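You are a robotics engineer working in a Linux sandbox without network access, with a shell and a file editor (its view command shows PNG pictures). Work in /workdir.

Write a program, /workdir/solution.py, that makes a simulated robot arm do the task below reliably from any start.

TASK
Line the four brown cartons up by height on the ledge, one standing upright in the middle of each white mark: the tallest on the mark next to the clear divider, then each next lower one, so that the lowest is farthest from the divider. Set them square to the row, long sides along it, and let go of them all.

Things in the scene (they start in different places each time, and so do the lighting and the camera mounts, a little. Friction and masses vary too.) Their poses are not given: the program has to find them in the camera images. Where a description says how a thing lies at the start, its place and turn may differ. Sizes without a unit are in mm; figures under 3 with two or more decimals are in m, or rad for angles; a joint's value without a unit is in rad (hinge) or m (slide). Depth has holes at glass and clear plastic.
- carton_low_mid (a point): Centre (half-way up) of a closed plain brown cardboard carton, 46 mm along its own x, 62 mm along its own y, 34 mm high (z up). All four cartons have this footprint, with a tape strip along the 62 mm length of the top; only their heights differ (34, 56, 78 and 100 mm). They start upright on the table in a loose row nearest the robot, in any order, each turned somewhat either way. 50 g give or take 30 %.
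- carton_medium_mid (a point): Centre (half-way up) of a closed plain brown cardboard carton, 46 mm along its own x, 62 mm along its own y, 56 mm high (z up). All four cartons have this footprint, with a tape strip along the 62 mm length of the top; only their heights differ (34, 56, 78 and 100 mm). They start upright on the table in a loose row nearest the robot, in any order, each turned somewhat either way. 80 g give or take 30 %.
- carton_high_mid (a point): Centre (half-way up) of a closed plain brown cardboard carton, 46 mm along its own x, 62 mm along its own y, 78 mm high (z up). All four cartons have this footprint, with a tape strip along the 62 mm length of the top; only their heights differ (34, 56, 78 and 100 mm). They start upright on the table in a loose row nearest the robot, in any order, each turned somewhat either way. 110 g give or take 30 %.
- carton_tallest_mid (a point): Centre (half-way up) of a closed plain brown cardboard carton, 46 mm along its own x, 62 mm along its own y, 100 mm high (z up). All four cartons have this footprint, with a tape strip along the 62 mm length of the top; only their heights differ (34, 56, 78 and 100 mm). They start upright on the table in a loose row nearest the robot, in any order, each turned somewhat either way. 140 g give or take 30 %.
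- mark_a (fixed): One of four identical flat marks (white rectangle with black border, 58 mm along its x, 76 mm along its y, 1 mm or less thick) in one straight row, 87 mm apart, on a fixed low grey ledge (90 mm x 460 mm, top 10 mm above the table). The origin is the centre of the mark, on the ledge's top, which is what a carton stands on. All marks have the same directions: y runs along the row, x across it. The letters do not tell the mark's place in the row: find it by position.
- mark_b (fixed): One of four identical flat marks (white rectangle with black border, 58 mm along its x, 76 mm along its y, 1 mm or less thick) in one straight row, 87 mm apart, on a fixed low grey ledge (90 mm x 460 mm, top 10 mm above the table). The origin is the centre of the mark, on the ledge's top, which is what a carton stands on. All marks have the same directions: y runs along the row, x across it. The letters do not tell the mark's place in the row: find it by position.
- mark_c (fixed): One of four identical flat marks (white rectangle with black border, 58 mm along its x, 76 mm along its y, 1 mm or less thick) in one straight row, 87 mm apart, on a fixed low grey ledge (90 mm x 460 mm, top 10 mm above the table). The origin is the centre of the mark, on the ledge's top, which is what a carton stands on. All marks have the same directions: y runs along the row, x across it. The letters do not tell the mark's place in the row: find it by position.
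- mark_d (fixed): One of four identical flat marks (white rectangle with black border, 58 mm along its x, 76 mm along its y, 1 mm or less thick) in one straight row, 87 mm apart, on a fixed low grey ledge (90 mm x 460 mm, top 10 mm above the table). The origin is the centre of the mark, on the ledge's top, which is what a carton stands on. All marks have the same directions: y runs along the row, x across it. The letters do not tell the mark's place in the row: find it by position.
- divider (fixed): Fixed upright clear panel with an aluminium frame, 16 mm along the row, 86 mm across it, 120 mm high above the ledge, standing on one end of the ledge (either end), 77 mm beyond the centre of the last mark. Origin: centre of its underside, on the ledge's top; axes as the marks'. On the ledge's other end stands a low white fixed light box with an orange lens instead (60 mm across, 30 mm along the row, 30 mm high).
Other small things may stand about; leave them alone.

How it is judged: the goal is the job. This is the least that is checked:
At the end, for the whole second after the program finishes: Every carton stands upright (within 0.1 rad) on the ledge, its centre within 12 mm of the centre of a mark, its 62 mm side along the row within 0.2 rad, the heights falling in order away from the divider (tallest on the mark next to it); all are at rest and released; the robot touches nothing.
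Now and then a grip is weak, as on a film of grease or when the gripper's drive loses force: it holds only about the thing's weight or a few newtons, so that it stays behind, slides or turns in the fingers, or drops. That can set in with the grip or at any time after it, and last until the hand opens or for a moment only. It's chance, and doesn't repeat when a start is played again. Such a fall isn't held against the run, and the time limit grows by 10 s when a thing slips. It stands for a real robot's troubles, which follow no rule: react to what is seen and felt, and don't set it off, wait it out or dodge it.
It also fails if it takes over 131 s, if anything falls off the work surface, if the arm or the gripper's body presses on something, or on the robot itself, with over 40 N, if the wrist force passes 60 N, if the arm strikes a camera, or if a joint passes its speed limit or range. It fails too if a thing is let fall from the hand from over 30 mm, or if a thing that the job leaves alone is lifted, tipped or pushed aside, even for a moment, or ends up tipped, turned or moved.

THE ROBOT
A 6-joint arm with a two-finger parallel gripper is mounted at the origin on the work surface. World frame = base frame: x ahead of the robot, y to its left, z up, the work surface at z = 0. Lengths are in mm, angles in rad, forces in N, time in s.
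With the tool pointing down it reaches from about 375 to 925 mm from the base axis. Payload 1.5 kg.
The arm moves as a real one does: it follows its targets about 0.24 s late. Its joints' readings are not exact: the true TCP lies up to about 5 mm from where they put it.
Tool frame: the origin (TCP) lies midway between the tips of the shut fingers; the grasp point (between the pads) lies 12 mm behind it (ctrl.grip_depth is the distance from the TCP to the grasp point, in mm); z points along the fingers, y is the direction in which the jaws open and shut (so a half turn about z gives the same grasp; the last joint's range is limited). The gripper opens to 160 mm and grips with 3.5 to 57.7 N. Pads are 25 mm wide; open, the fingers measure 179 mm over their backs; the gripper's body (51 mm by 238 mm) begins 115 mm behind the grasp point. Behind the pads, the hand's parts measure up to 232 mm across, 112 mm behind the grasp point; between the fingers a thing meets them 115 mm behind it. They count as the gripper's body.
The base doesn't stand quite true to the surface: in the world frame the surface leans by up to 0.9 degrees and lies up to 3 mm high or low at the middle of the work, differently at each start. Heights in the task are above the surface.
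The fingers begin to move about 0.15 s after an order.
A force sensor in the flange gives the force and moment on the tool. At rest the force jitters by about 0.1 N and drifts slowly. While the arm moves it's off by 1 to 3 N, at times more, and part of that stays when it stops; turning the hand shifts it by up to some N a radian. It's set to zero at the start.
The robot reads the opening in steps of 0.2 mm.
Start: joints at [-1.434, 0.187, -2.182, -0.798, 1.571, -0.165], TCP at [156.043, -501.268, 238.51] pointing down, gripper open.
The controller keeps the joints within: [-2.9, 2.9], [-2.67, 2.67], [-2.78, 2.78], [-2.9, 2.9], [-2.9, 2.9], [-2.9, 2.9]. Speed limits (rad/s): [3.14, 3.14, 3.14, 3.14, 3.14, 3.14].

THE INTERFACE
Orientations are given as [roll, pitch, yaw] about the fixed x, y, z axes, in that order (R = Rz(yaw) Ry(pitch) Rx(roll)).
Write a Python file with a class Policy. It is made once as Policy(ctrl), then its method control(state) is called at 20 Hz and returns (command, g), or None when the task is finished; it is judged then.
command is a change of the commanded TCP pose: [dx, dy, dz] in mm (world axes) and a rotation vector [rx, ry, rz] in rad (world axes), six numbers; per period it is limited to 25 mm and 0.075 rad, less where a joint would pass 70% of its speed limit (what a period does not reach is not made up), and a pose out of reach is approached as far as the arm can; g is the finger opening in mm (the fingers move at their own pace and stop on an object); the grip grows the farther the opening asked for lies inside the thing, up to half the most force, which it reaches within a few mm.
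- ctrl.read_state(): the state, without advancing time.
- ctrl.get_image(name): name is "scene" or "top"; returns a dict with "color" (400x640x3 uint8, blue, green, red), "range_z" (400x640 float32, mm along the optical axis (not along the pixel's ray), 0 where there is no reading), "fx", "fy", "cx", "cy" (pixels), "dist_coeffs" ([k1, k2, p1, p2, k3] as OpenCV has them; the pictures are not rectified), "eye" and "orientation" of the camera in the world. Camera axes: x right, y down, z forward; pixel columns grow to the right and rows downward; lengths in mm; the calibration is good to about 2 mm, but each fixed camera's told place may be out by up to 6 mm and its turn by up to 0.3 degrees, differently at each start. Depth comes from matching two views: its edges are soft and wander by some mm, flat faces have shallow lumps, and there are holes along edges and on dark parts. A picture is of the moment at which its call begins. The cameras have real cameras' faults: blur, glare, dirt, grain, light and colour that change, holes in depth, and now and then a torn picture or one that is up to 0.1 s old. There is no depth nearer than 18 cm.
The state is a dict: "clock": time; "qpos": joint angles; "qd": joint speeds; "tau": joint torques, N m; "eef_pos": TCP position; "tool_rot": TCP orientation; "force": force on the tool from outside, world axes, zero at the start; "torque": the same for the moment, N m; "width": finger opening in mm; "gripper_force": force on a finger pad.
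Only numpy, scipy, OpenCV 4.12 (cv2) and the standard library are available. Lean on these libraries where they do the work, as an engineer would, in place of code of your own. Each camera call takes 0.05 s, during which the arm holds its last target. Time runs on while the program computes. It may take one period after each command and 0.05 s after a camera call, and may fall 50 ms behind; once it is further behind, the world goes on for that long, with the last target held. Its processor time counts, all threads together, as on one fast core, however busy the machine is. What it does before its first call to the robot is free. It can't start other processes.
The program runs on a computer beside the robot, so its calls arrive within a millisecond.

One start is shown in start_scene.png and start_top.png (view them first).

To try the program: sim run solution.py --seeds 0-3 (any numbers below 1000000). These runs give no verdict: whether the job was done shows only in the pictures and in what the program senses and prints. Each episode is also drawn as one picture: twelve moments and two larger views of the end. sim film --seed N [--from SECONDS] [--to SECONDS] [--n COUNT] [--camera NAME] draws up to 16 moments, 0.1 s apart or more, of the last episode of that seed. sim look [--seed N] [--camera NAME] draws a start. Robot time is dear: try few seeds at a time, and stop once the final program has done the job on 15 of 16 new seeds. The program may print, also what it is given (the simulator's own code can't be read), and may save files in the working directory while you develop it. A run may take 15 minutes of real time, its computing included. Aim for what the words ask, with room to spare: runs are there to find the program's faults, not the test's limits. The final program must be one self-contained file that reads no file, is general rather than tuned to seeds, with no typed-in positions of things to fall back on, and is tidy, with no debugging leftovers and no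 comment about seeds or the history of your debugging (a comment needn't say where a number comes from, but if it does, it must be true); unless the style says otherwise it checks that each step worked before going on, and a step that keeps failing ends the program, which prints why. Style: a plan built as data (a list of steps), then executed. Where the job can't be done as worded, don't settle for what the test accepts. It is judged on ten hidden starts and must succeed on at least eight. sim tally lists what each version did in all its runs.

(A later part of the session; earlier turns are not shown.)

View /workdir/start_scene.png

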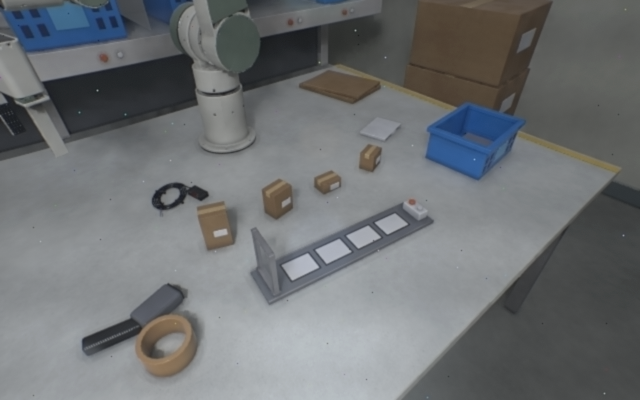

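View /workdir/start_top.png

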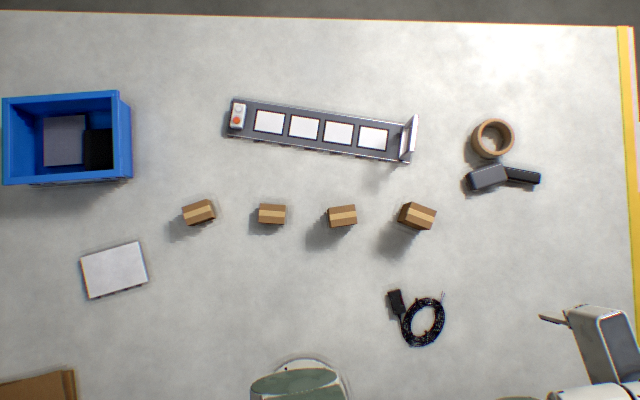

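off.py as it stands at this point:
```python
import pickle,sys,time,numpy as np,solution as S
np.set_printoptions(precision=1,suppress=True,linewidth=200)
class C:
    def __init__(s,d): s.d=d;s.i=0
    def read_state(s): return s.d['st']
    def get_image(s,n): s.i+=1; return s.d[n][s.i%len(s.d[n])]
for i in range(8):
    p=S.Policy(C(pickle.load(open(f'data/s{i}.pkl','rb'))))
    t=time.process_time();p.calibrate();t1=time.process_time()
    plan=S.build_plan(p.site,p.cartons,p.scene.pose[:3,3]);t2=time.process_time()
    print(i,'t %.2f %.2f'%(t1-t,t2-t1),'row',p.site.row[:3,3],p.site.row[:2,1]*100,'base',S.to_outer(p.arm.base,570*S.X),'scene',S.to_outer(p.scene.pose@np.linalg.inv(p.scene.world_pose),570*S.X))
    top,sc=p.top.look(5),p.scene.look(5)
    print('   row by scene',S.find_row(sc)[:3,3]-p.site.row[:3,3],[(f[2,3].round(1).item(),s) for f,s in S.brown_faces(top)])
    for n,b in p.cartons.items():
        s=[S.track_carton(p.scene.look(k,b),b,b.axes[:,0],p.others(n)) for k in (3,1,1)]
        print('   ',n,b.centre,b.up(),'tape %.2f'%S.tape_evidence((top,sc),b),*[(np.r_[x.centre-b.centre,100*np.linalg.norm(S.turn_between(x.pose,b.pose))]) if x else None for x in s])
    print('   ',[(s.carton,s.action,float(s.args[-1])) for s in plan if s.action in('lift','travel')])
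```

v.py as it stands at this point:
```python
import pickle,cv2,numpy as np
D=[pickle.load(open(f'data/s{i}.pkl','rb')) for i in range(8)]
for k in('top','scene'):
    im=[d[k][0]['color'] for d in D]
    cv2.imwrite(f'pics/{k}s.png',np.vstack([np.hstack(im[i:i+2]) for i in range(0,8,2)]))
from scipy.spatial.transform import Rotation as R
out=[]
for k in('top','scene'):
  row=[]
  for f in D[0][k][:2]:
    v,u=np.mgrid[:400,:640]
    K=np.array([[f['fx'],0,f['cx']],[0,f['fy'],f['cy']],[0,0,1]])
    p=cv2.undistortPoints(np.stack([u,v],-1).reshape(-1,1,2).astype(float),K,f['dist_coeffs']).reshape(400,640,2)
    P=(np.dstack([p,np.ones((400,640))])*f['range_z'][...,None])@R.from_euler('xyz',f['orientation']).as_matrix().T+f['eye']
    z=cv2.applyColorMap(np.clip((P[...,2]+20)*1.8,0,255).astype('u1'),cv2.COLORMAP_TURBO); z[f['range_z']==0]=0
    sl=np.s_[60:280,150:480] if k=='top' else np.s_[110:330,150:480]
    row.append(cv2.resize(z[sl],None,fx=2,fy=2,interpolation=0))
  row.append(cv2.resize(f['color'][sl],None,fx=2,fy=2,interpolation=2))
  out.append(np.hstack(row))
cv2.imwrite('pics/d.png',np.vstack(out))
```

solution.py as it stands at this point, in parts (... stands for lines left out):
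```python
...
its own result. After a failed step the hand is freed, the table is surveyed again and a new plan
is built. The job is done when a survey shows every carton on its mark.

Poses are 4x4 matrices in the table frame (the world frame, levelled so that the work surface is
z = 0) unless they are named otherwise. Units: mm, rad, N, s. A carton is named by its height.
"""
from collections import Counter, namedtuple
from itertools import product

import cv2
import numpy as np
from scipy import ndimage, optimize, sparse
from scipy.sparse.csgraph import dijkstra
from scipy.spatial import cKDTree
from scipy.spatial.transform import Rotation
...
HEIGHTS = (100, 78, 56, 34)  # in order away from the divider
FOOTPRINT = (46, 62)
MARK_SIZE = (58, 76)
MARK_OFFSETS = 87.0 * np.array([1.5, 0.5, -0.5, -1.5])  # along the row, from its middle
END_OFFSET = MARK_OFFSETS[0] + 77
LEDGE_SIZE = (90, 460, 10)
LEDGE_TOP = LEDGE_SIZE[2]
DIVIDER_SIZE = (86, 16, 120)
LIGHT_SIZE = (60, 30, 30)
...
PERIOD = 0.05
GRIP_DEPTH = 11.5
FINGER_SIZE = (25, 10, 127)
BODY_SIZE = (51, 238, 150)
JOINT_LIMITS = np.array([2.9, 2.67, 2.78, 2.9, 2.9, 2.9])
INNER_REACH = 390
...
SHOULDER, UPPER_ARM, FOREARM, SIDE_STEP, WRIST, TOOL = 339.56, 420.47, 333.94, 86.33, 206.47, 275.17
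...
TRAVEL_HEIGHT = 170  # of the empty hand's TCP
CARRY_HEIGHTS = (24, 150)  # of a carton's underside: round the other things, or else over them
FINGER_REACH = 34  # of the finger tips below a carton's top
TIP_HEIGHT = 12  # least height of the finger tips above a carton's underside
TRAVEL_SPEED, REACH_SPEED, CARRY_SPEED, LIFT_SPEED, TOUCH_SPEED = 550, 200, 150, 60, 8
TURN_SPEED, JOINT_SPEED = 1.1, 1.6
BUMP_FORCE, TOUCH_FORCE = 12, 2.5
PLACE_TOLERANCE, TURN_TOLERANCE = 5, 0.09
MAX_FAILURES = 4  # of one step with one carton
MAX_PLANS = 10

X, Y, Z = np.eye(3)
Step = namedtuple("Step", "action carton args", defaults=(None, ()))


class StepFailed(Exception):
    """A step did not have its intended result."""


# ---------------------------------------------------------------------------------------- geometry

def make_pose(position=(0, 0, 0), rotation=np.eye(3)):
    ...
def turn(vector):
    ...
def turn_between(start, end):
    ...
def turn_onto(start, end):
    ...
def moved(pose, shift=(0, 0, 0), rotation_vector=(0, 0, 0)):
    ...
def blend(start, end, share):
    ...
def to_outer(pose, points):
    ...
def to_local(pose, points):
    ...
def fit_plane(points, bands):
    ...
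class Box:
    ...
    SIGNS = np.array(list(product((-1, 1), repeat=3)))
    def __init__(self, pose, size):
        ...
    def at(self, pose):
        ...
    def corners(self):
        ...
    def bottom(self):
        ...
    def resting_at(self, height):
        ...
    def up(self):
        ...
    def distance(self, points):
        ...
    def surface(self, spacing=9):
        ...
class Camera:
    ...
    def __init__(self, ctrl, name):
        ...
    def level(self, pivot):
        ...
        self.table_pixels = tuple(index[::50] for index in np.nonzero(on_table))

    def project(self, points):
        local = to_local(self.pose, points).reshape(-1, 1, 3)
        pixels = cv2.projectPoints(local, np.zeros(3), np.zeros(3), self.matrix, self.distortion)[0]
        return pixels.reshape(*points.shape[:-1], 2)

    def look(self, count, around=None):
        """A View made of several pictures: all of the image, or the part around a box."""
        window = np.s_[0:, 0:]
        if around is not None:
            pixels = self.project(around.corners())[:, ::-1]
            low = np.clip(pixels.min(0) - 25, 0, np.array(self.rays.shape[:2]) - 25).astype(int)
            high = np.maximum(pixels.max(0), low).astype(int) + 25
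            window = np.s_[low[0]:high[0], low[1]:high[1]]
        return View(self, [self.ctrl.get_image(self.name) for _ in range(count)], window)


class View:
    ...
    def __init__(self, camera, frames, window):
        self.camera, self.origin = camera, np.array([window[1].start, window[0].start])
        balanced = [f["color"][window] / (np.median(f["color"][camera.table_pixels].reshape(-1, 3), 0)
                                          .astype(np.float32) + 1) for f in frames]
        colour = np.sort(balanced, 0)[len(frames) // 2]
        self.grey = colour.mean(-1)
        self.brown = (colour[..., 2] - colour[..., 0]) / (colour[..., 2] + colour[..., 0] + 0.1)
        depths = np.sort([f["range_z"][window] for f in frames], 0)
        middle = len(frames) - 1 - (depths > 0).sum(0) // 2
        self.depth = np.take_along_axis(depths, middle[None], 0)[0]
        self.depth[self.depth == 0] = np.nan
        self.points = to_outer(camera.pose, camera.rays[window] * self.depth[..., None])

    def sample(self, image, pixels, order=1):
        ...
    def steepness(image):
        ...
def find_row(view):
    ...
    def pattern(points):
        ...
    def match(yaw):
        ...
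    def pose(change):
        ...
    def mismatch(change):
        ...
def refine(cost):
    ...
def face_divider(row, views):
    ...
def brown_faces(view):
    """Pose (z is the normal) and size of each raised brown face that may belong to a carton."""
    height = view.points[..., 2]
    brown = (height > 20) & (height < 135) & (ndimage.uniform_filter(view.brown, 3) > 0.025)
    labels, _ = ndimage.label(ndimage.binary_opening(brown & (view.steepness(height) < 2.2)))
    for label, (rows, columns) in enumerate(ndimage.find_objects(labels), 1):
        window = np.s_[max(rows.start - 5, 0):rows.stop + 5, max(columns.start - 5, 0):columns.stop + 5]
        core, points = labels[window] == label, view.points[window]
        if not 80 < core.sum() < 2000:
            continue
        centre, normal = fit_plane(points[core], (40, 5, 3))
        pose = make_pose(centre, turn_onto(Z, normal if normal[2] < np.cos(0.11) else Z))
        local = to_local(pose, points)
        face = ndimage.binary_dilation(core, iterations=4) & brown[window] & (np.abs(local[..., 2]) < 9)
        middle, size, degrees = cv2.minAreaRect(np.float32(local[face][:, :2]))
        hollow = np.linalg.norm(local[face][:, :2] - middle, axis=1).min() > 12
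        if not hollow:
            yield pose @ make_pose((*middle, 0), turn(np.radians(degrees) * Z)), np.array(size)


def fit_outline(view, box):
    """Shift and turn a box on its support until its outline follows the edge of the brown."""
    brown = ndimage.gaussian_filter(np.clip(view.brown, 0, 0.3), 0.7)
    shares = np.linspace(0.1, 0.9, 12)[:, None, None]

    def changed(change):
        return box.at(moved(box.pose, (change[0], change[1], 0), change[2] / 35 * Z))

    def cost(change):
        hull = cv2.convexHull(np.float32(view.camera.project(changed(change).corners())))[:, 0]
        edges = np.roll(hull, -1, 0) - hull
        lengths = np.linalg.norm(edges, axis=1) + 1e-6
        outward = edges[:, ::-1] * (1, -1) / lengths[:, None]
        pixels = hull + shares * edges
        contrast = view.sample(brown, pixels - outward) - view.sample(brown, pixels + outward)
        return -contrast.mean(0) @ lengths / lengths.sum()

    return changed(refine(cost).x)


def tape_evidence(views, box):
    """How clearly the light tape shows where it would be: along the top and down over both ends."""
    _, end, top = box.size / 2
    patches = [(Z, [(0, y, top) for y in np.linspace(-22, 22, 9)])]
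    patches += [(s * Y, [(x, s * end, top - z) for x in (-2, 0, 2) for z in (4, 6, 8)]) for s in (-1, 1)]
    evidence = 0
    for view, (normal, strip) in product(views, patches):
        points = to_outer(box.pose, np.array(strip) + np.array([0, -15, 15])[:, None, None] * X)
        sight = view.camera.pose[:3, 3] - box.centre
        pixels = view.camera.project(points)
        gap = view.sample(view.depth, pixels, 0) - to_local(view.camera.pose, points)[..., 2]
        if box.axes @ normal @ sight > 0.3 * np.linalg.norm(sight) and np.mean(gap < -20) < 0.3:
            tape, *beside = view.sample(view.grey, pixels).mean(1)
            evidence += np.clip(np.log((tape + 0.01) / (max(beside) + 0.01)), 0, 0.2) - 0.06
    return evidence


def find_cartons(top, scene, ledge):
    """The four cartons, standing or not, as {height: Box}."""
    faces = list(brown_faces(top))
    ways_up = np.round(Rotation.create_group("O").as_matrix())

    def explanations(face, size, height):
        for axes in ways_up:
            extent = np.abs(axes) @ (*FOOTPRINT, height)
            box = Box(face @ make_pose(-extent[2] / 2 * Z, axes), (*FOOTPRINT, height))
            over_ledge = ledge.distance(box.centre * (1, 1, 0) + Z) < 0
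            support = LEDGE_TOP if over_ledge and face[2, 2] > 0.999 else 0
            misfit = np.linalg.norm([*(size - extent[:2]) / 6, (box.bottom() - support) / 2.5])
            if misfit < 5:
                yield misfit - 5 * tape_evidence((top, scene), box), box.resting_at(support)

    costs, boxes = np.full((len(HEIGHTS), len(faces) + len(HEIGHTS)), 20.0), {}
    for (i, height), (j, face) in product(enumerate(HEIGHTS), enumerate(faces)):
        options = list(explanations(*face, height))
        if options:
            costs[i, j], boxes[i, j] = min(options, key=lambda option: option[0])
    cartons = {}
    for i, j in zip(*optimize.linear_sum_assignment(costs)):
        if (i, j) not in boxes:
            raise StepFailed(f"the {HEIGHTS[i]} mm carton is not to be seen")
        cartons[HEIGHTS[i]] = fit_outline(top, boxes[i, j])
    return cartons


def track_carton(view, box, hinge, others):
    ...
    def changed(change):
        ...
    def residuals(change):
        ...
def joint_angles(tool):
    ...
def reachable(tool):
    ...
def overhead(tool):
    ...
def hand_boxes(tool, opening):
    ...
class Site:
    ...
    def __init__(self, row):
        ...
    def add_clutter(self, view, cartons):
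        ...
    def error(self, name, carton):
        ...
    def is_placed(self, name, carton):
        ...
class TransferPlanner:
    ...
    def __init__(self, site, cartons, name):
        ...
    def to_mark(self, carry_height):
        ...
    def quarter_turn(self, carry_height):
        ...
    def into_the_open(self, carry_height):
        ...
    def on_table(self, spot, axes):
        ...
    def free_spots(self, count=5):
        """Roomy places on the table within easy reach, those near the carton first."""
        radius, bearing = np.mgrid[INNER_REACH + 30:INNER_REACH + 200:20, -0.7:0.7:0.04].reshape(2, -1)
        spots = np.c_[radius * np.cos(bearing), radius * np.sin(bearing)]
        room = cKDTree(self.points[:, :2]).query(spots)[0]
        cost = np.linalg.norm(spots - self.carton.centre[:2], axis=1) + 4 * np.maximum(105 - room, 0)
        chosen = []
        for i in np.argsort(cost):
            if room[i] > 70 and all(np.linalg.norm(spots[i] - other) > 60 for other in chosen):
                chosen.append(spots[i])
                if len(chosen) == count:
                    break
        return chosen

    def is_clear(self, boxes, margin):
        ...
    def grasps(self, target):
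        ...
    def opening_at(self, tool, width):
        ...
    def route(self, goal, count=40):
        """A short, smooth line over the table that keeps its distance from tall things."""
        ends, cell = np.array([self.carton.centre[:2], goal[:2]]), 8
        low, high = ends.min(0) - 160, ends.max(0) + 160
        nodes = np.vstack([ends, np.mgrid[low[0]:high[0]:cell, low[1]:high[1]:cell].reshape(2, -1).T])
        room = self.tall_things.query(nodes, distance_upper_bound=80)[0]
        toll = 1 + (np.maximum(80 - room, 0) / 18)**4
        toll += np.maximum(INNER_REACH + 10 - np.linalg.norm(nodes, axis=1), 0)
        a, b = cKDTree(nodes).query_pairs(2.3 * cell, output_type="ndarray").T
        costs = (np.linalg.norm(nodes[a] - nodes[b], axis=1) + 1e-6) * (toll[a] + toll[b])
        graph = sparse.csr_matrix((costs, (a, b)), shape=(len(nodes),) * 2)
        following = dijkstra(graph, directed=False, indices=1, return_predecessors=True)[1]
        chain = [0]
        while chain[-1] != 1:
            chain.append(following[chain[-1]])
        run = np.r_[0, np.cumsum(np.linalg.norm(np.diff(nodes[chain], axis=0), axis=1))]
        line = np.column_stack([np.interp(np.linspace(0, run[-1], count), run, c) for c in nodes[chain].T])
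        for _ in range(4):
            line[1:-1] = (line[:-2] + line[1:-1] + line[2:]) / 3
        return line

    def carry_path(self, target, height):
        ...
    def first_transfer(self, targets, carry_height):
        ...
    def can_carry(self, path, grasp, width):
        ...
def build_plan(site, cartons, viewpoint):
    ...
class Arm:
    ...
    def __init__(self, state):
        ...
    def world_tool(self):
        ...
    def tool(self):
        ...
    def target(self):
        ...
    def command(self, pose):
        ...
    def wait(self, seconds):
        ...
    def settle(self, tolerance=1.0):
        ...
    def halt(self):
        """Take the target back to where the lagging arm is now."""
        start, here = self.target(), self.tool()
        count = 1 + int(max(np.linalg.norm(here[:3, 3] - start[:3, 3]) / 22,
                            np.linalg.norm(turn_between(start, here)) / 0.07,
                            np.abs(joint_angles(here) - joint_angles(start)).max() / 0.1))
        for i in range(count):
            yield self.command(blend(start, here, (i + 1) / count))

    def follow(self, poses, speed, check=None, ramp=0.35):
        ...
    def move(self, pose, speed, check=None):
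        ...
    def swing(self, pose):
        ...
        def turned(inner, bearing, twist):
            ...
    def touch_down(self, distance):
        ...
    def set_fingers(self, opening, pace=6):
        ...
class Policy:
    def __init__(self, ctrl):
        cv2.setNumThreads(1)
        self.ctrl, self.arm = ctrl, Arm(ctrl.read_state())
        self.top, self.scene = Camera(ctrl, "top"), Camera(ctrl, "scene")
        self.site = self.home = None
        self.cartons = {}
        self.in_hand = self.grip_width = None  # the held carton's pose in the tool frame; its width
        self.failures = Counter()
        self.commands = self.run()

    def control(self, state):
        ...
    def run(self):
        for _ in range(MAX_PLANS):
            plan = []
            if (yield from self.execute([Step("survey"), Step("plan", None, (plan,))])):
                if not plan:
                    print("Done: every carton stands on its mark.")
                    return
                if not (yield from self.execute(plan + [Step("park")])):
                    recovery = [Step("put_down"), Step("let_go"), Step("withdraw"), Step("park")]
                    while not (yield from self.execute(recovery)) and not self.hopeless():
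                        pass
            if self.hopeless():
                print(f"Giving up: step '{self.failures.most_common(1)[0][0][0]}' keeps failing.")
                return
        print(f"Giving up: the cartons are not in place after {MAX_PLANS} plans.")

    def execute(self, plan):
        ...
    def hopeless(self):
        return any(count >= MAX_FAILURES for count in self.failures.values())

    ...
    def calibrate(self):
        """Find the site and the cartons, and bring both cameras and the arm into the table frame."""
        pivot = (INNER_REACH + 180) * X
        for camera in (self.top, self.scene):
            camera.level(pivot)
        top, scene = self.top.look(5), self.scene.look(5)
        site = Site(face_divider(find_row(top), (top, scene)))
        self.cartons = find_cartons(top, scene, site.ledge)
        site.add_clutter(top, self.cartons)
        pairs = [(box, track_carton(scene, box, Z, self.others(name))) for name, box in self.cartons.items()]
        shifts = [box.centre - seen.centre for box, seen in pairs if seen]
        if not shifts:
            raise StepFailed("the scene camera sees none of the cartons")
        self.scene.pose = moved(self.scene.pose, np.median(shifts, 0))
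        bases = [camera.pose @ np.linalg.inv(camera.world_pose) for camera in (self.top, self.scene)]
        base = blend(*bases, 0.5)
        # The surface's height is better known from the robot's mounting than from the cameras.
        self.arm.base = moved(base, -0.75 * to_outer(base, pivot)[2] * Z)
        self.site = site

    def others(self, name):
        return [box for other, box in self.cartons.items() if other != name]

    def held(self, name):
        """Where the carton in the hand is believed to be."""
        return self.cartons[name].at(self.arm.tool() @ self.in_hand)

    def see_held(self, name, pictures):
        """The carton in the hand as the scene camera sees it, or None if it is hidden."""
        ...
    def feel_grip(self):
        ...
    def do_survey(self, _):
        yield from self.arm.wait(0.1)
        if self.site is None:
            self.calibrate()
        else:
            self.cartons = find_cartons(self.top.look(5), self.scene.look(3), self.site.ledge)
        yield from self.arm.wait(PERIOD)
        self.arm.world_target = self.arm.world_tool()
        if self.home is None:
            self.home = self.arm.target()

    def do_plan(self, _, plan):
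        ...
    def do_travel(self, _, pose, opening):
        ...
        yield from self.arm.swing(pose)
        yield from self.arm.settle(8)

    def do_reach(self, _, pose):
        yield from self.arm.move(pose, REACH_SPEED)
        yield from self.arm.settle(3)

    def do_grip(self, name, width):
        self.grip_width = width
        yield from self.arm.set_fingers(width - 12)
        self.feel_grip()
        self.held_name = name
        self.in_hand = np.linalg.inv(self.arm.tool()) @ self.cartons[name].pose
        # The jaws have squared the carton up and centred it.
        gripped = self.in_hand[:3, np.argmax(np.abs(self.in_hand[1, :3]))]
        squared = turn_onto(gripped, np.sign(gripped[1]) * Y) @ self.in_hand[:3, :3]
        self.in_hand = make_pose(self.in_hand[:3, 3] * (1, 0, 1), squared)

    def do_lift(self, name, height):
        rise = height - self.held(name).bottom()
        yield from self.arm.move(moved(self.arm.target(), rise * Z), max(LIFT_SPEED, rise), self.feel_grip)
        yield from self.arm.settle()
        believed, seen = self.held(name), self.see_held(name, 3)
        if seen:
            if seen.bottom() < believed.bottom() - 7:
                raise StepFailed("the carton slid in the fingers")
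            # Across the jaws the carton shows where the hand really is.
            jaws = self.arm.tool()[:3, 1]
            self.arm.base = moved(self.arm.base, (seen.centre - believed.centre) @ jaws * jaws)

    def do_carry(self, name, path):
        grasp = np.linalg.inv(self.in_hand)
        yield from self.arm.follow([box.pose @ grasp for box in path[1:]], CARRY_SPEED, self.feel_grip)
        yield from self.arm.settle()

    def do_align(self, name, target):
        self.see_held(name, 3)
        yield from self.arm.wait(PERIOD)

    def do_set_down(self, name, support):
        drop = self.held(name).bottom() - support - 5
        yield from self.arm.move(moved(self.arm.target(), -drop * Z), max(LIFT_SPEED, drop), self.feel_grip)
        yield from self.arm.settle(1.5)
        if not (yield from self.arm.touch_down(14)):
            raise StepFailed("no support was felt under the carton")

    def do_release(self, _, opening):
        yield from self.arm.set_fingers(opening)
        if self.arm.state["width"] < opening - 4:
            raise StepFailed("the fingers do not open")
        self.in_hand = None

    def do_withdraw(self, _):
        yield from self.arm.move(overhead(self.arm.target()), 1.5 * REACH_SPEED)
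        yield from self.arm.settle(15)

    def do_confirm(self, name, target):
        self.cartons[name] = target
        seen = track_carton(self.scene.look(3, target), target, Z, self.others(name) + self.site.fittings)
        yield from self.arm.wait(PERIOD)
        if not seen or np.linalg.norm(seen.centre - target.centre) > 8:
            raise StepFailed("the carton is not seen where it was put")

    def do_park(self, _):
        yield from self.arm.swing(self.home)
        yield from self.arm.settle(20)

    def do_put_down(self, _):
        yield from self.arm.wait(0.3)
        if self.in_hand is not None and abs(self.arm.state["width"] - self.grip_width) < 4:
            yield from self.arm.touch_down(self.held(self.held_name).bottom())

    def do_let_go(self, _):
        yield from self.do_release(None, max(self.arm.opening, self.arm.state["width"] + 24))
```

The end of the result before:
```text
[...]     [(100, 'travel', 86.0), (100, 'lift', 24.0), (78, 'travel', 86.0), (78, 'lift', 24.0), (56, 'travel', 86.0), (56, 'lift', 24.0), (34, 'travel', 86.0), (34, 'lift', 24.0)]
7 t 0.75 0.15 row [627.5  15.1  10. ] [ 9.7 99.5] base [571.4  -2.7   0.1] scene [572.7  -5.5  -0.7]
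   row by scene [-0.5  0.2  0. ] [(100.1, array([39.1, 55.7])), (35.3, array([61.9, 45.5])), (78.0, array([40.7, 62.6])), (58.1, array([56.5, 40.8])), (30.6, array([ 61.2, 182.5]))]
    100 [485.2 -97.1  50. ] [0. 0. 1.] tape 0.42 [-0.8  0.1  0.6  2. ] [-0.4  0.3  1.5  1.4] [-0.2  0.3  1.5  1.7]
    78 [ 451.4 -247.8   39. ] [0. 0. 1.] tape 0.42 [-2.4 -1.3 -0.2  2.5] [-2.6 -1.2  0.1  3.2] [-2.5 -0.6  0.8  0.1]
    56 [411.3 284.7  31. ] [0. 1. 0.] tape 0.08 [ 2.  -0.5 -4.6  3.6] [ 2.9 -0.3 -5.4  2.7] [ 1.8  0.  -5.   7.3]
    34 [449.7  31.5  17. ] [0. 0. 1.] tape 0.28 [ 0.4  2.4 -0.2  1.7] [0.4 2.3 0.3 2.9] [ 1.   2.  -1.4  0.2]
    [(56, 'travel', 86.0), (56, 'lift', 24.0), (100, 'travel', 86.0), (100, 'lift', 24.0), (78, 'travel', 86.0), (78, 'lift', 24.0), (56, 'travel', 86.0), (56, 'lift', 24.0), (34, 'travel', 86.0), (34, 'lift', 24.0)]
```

```bash
cd /workdir; cat > ed.py <<'E'
def sub(*pairs):
    s=open('solution.py').read()
    for a,b in pairs:
        if isinstance(a,tuple):
            i=s.index(a[0]); j=s.index(a[1],i) if a[1] else len(s); s=s[:i]+b+s[j:]
        else:
            assert s.count(a)==1,(s.count(a),a); s=s.replace(a,b)
    open('solution.py','w').write(s)
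E
python3 - <<'E'
from ed import sub
sub(("np.cos(0.11)","np.cos(0.22)"),
("turn(np.radians(degrees) * Z)), np.array(size)","turn(np.radians(degrees) * Z)), np.add(size, 3)"),
('''    """Shift and turn a box on its support until its outline follows the edge of the brown."""''',
'''    """Shift and turn a box until its outline follows the edge of the brown: (box, edge contrast)."""'''),
("    return changed(refine(cost).x)\n","    best = refine(cost)\n    return changed(best.x), max(-best.fun, 1e-3)\n"),
("self.grey = colour.mean(-1)","self.grey = colour[..., 1]"),
("            evidence += np.clip(np.log((tape + 0.01) / (max(beside) + 0.01)), 0, 0.2) - 0.06\n",
'''            # Glare washes the tape's contrast out as much as the carton's colour.
            colour = max(view.sample(view.brown, pixels).mean(), 0.08)
            evidence += np.clip((tape / (max(beside) + 0.01) - 1) / colour, 0, 0.6) - 0.18
'''),
(("def find_cartons","    costs, boxes ="),'''def find_cartons(top, scene, ledge, believed):
    """The four cartons as {height: Box}. One that has no believed pose yet is taken to be upright."""
    faces = list(brown_faces(top))
    ways_up = np.round(Rotation.create_group("O").as_matrix())

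    def explanations(face, size, height):
        outlines = {}
        if height not in believed:
            face = make_pose(face[:3, 3], turn_onto(face[:3, 2], Z) @ face[:3, :3])
        for axes in ways_up if height in believed else ways_up[ways_up[:, 2, 2] == 1]:
            extent = np.abs(axes) @ (*FOOTPRINT, height)
            block = Box(face @ make_pose(-extent[2] / 2 * Z), extent)
            over_ledge = ledge.distance(block.centre * (1, 1, 0) + Z) < 0
            support = LEDGE_TOP if over_ledge and face[2, 2] > 0.999 else 0
            misfit = np.linalg.norm([*(size - extent[:2]) / 6, (block.bottom() - support) / 2.5])
            if misfit < 5:
                if tuple(extent) not in outlines:
                    outlines[tuple(extent)] = fit_outline(top, block.resting_at(support))
                block, contrast = outlines[tuple(extent)]
                box = Box(block.pose @ make_pose(rotation=axes), (*FOOTPRINT, height))
                tumbles = 1 - box.up() @ believed[height].up() if height in believed else 0
                yield misfit + tumbles - 4 * np.log(contrast / 0.2) - 2 * tape_evidence((top, scene), box), box

'''),
("find_cartons(top, scene, site.ledge)","find_cartons(top, scene, site.ledge, {})"),
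("self.scene.look(3), self.site.ledge)","self.scene.look(3), self.site.ledge, self.cartons)"),
("        a, b = cKDTree(nodes)","        toll += 1.5 * (self.site.ledge.distance(np.c_[nodes, np.zeros(len(nodes))]) < 30)\n        a, b = cKDTree(nodes)"),
("that keeps its distance from tall things.","that avoids tall things and the ledge's edge."),
(("        self.in_hand = self.grip_width = None","        self.failures"),"        self.hold = None\n        self.hand_fixes = 0\n"),
('defaults=(None, ()))\n','defaults=(None, ()))\nHold = namedtuple("Hold", "carton width pose")  # the pose is the carton\'s in the tool frame\n'),
(("    def held(self","    # Steps"),'''    def see(self, name, box, hinge=Z, pictures=3):
        """A carton near a given pose as the scene camera sees it, or None."""
        return track_carton(self.scene.look(pictures, box), box, hinge, self.others(name) + self.site.fittings)

    def held(self):
        """Where the carton in the hand is believed to be."""
        return self.cartons[self.hold.carton].at(self.arm.tool() @ self.hold.pose)

    def see_held(self, pictures=3):
        return self.see(self.hold.carton, self.held(), self.arm.tool()[:3, 1], pictures)

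    def has_slid(self, seen):
        """Whether the carton is seen to have sunk or turned in the fingers."""
        believed = self.held()
        return seen is not None and (seen.centre[2] < believed.centre[2] - 7
                                     or np.linalg.norm(turn_between(believed.pose, seen.pose)) > 0.3)

    def is_gripping(self):
        return self.hold is not None and abs(self.arm.state["width"] - self.hold.width) < 4

    def feel_grip(self):
        if not self.is_gripping():
            raise StepFailed("the carton is not held between the pads")

'''),
(("    def do_grip","    def do_withdraw"),'''    def do_grip(self, name, width):
        carton, tool = self.cartons[name], self.arm.target()
        before = self.see(name, carton)
        # The jaws square the carton up and centre it.
        pose = np.linalg.inv(tool) @ carton.pose
        gripped = pose[:3, np.argmax(np.abs(pose[1, :3]))]
        squared = turn_onto(gripped, np.sign(gripped[1]) * Y) @ pose[:3, :3]
        self.hold = Hold(name, width, make_pose(pose[:3, 3] * (1, 0, 1), squared))
        yield from self.arm.set_fingers(width - 12)
        self.feel_grip()
        after = self.see(name, self.held())
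        if before and after:
            # How far they pushed it shows where the hand really is.
            jaws = tool[:3, 1]
            error = (carton.centre + after.centre - before.centre - self.held().centre) @ jaws
            self.hand_fixes += 1
            self.arm.base = moved(self.arm.base, np.clip(error, -12, 12) / self.hand_fixes * jaws)

    def do_lift(self, _, height):
        rise = height - self.held().bottom()
        yield from self.arm.move(moved(self.arm.target(), rise * Z), max(LIFT_SPEED, rise), self.feel_grip)
        yield from self.arm.settle(2)
        if self.has_slid(self.see_held()):
            raise StepFailed("the carton stayed behind")

    def do_carry(self, _, path):
        periods = count(1)

        def watch():
            self.feel_grip()
            # A carton that sinks before it is over the ledge would catch on the ledge's edge.
            if next(periods) % 6 == 0 and not self.site.is_over_ledge(self.held()):
                if self.has_slid(self.see_held(1)) and self.has_slid(self.see_held(1)):
                    raise StepFailed("the carton slid in the fingers")

        grasp = np.linalg.inv(self.hold.pose)
        offsets = np.linspace(self.arm.target()[:3, 3] - (path[0].pose @ grasp)[:3, 3], 0, len(path))
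        poses = [moved(box.pose @ grasp, offset) for box, offset in zip(path, offsets)]
        yield from self.arm.follow(poses, CARRY_SPEED, watch)
        yield from self.arm.settle(2)

    def do_align(self, _, target):
        seen = self.see_held()
        if self.has_slid(seen):
            self.hold = self.hold._replace(pose=np.linalg.inv(self.arm.tool()) @ seen.pose)
            shift = (target.centre - seen.centre) * (1, 1, 0)
            yield from self.arm.move(moved(self.arm.target(), shift), LIFT_SPEED, self.feel_grip)

    def do_set_down(self, _, support):
        drop = max(self.held().bottom() - support - 6, -2)
        yield from self.arm.move(moved(self.arm.target(), -drop * Z), max(LIFT_SPEED, drop), self.feel_grip)
        yield from self.arm.settle(2)
        if not (yield from self.arm.touch_down(16)):
            raise StepFailed("no support was felt under the carton")

    def do_release(self, _, opening):
        if self.hold:
            self.cartons[self.hold.carton], self.hold = self.held(), None
        yield from self.arm.set_fingers(opening)
        if self.arm.state["width"] < opening - 4:
            raise StepFailed("the fingers do not open")

'''),
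("track_carton(self.scene.look(3, target), target, Z, self.others(name) + self.site.fittings)","self.see(name, target)"),
(("        if self.in_hand is not None and","    def do_let_go"),'''        if self.is_gripping():
            support = LEDGE_TOP if self.site.is_over_ledge(self.held()) else 0
            yield from self.arm.touch_down((self.see_held() or self.held()).bottom() - support + 4)

'''),
("import product","import count, product"),
)
import re
s=open('solution.py').read()
s=s.replace("def look(self, count,","def look(self, pictures,").replace("range(count)], window","range(pictures)], window")
s=s.replace("count=5","wanted=5").replace("len(chosen) == count","len(chosen) == wanted").replace("count=40","samples=40").replace("run[-1], count)","run[-1], samples)")
s=s.replace("        count = 1 + int(max(","        parts = 1 + int(max(").replace("range(count):","range(parts):").replace("(i + 1) / count","(i + 1) / parts")
s=s.replace("any(count >= MAX_FAILURES for count in self.failures.values())","max(self.failures.values(), default=0) >= MAX_FAILURES")
open('solution.py','w').write(s)
E
OMP_NUM_THREADS=1 OPENBLAS_NUM_THREADS=1; cat >> off.py <<'E'
    c=S.find_cartons(top,sc,p.site.ledge,p.cartons); print('    again',[(b.up(),round(np.linalg.norm(b.centre-p.cartons[n].centre),1).item(),round(S.tape_evidence((top,sc),b),2).item()) for n,b in c.items()])
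    im=cv2.resize(p.ctrl.d['top'][0]['color'],None,fx=3,fy=3,interpolation=2)
    for b in list(p.cartons.values())+[S.Box(S.moved(g,-h/2*S.Z),(58,76,0)) for h,g in p.site.goals.items()]:
        cv2.polylines(im,[cv2.convexHull(np.int32((p.top.project(b.corners())*3+1)*16))],True,(0,255,0),1,cv2.LINE_AA,4)
    globals().setdefault('ims',[]).append(im[330:790,510:1380])
cv2.imwrite('pics/d.png',np.vstack([np.hstack(ims[i:i+2]) for i in range(0,8,2)]))
E
sed -i '1s/$/,cv2/' off.py; python3 off.py | grep -E 'again|travel'
cat > dev_tail.py <<'E'

np.set_printoptions(precision=1,suppress=True,linewidth=200)
_P=Policy
VERB=False
class Policy(_P):
    def control(s,st):
        s.pk=max(getattr(s,'pk',0),np.linalg.norm(st['force'])); s.gf=min(getattr(s,'gf',99),st['gripper_force'])
        return super().control(st)
    def execute(s,plan):
        for step in plan:
            s.pk=0; s.gf=99; s.notes=[]; s.step=step; b=s.arm.base[:3,3].copy()
            ok=yield from super().execute([step])
            weak=step.action in('lift','carry','set_down') and s.gf<15
            if VERB or not ok or s.pk>25 or weak: print(f"{s.arm.state['clock']:.1f} {step.action} {step.carton} F{s.pk:.0f} g{s.gf:.0f} w{s.arm.state['width']:.1f}",*s.notes, s.arm.base[:3,3]-b if step.action=='grip' else '')
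            if step.action=='survey' and ok and s.arm.state['clock']>6:
                print(f"{s.arm.state['clock']:.1f} survey",*[f"{n}:{to_local(s.site.goals[n],c.centre)}{s.site.error(n,c)[1]:.2f}{'' if c.up()[2]==1 else c.up()}" for n,c in s.cartons.items()])
            if not ok: return False
        return True
    def see(s,name,box,hinge=Z,pictures=3):
        r=super().see(name,box,hinge,pictures)
        s.notes.append(np.r_[r.centre-box.centre,100*turn_between(box.pose,r.pose)@hinge] if r else None); return r
E
cat solution.py dev_tail.py | sed 's/^VERB=False/VERB=True/' > dev.py; sim run dev.py --seeds 0
```

View /workdir/pics/d.png

```text
seed 0: stopped at 1.06 s: the program stopped with an error, or used up its computing time (1.06 s, 0.06 s of it while the program computed)
  peaks (forces smoothed over 0.04 s; joint_speed as a share of its limit): {'wrist_N': 0.44, 'joint_speed': 0.0}
  printed:
    Traceback (most recent call last):
      File "/workdir/dev.py", line 958, in control
        return super().control(st)
               ~~~~~~~~~~~~~~~^^^^
      File "/workdir/dev.py", line 758, in control
        return next(self.commands, None)
      File "/workdir/dev.py", line 763, in run
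        if (yield from self.execute([Step("survey"), Step("plan", None, (plan,))])):
            ^^^^^^^^^^^^^^^^^^^^^^^^^^^^^^^^^^^^^^^^^^^^^^^^^^^^^^^^^^^^^^^^^^^^^^
      File "/workdir/dev.py", line 962, in execute
        ok=yield from super().execute([step])
           ^^^^^^^^^^^^^^^^^^^^^^^^^^^^^^^^^^
      File "/workdir/dev.py", line 780, in execute
        yield from getattr(self, "do_" + step.action)(step.carton, *step.args)
      File "/workdir/dev.py", line 845, in do_survey
        self.calibrate()
        ~~~~~~~~~~~~~~^^
      File "/workdir/dev.py", line 801, in calibrate
        site.add_clutter(top, self.cartons)
        ~~~~~~~~~~~~~~~~^^^^^^^^^^^^^^^^^^^
      File "/workdir/dev.py", line 449, in add_clutter
        points = points[box.distance(points) > 18]
                        ^^^^^^^^^^^^
    AttributeError: 'tuple' object has no attribute 'distance'
seed 0 drawn, picture: /workdir/pics/film_10_0.png
1 run
Traceback (most recent call last):
  File "/workdir/off.py", line 9, in <module>
    t=time.process_time();p.calibrate();t1=time.process_time()
                          ~~~~~~~~~~~^^
  File "/workdir/solution.py", line 801, in calibrate
    site.add_clutter(top, self.cartons)
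    ~~~~~~~~~~~~~~~~^^^^^^^^^^^^^^^^^^^
  File "/workdir/solution.py", line 449, in add_clutter
    points = points[box.distance(points) > 18]
                    ^^^^^^^^^^^^
AttributeError: 'tuple' object has no attribute 'distance'
```

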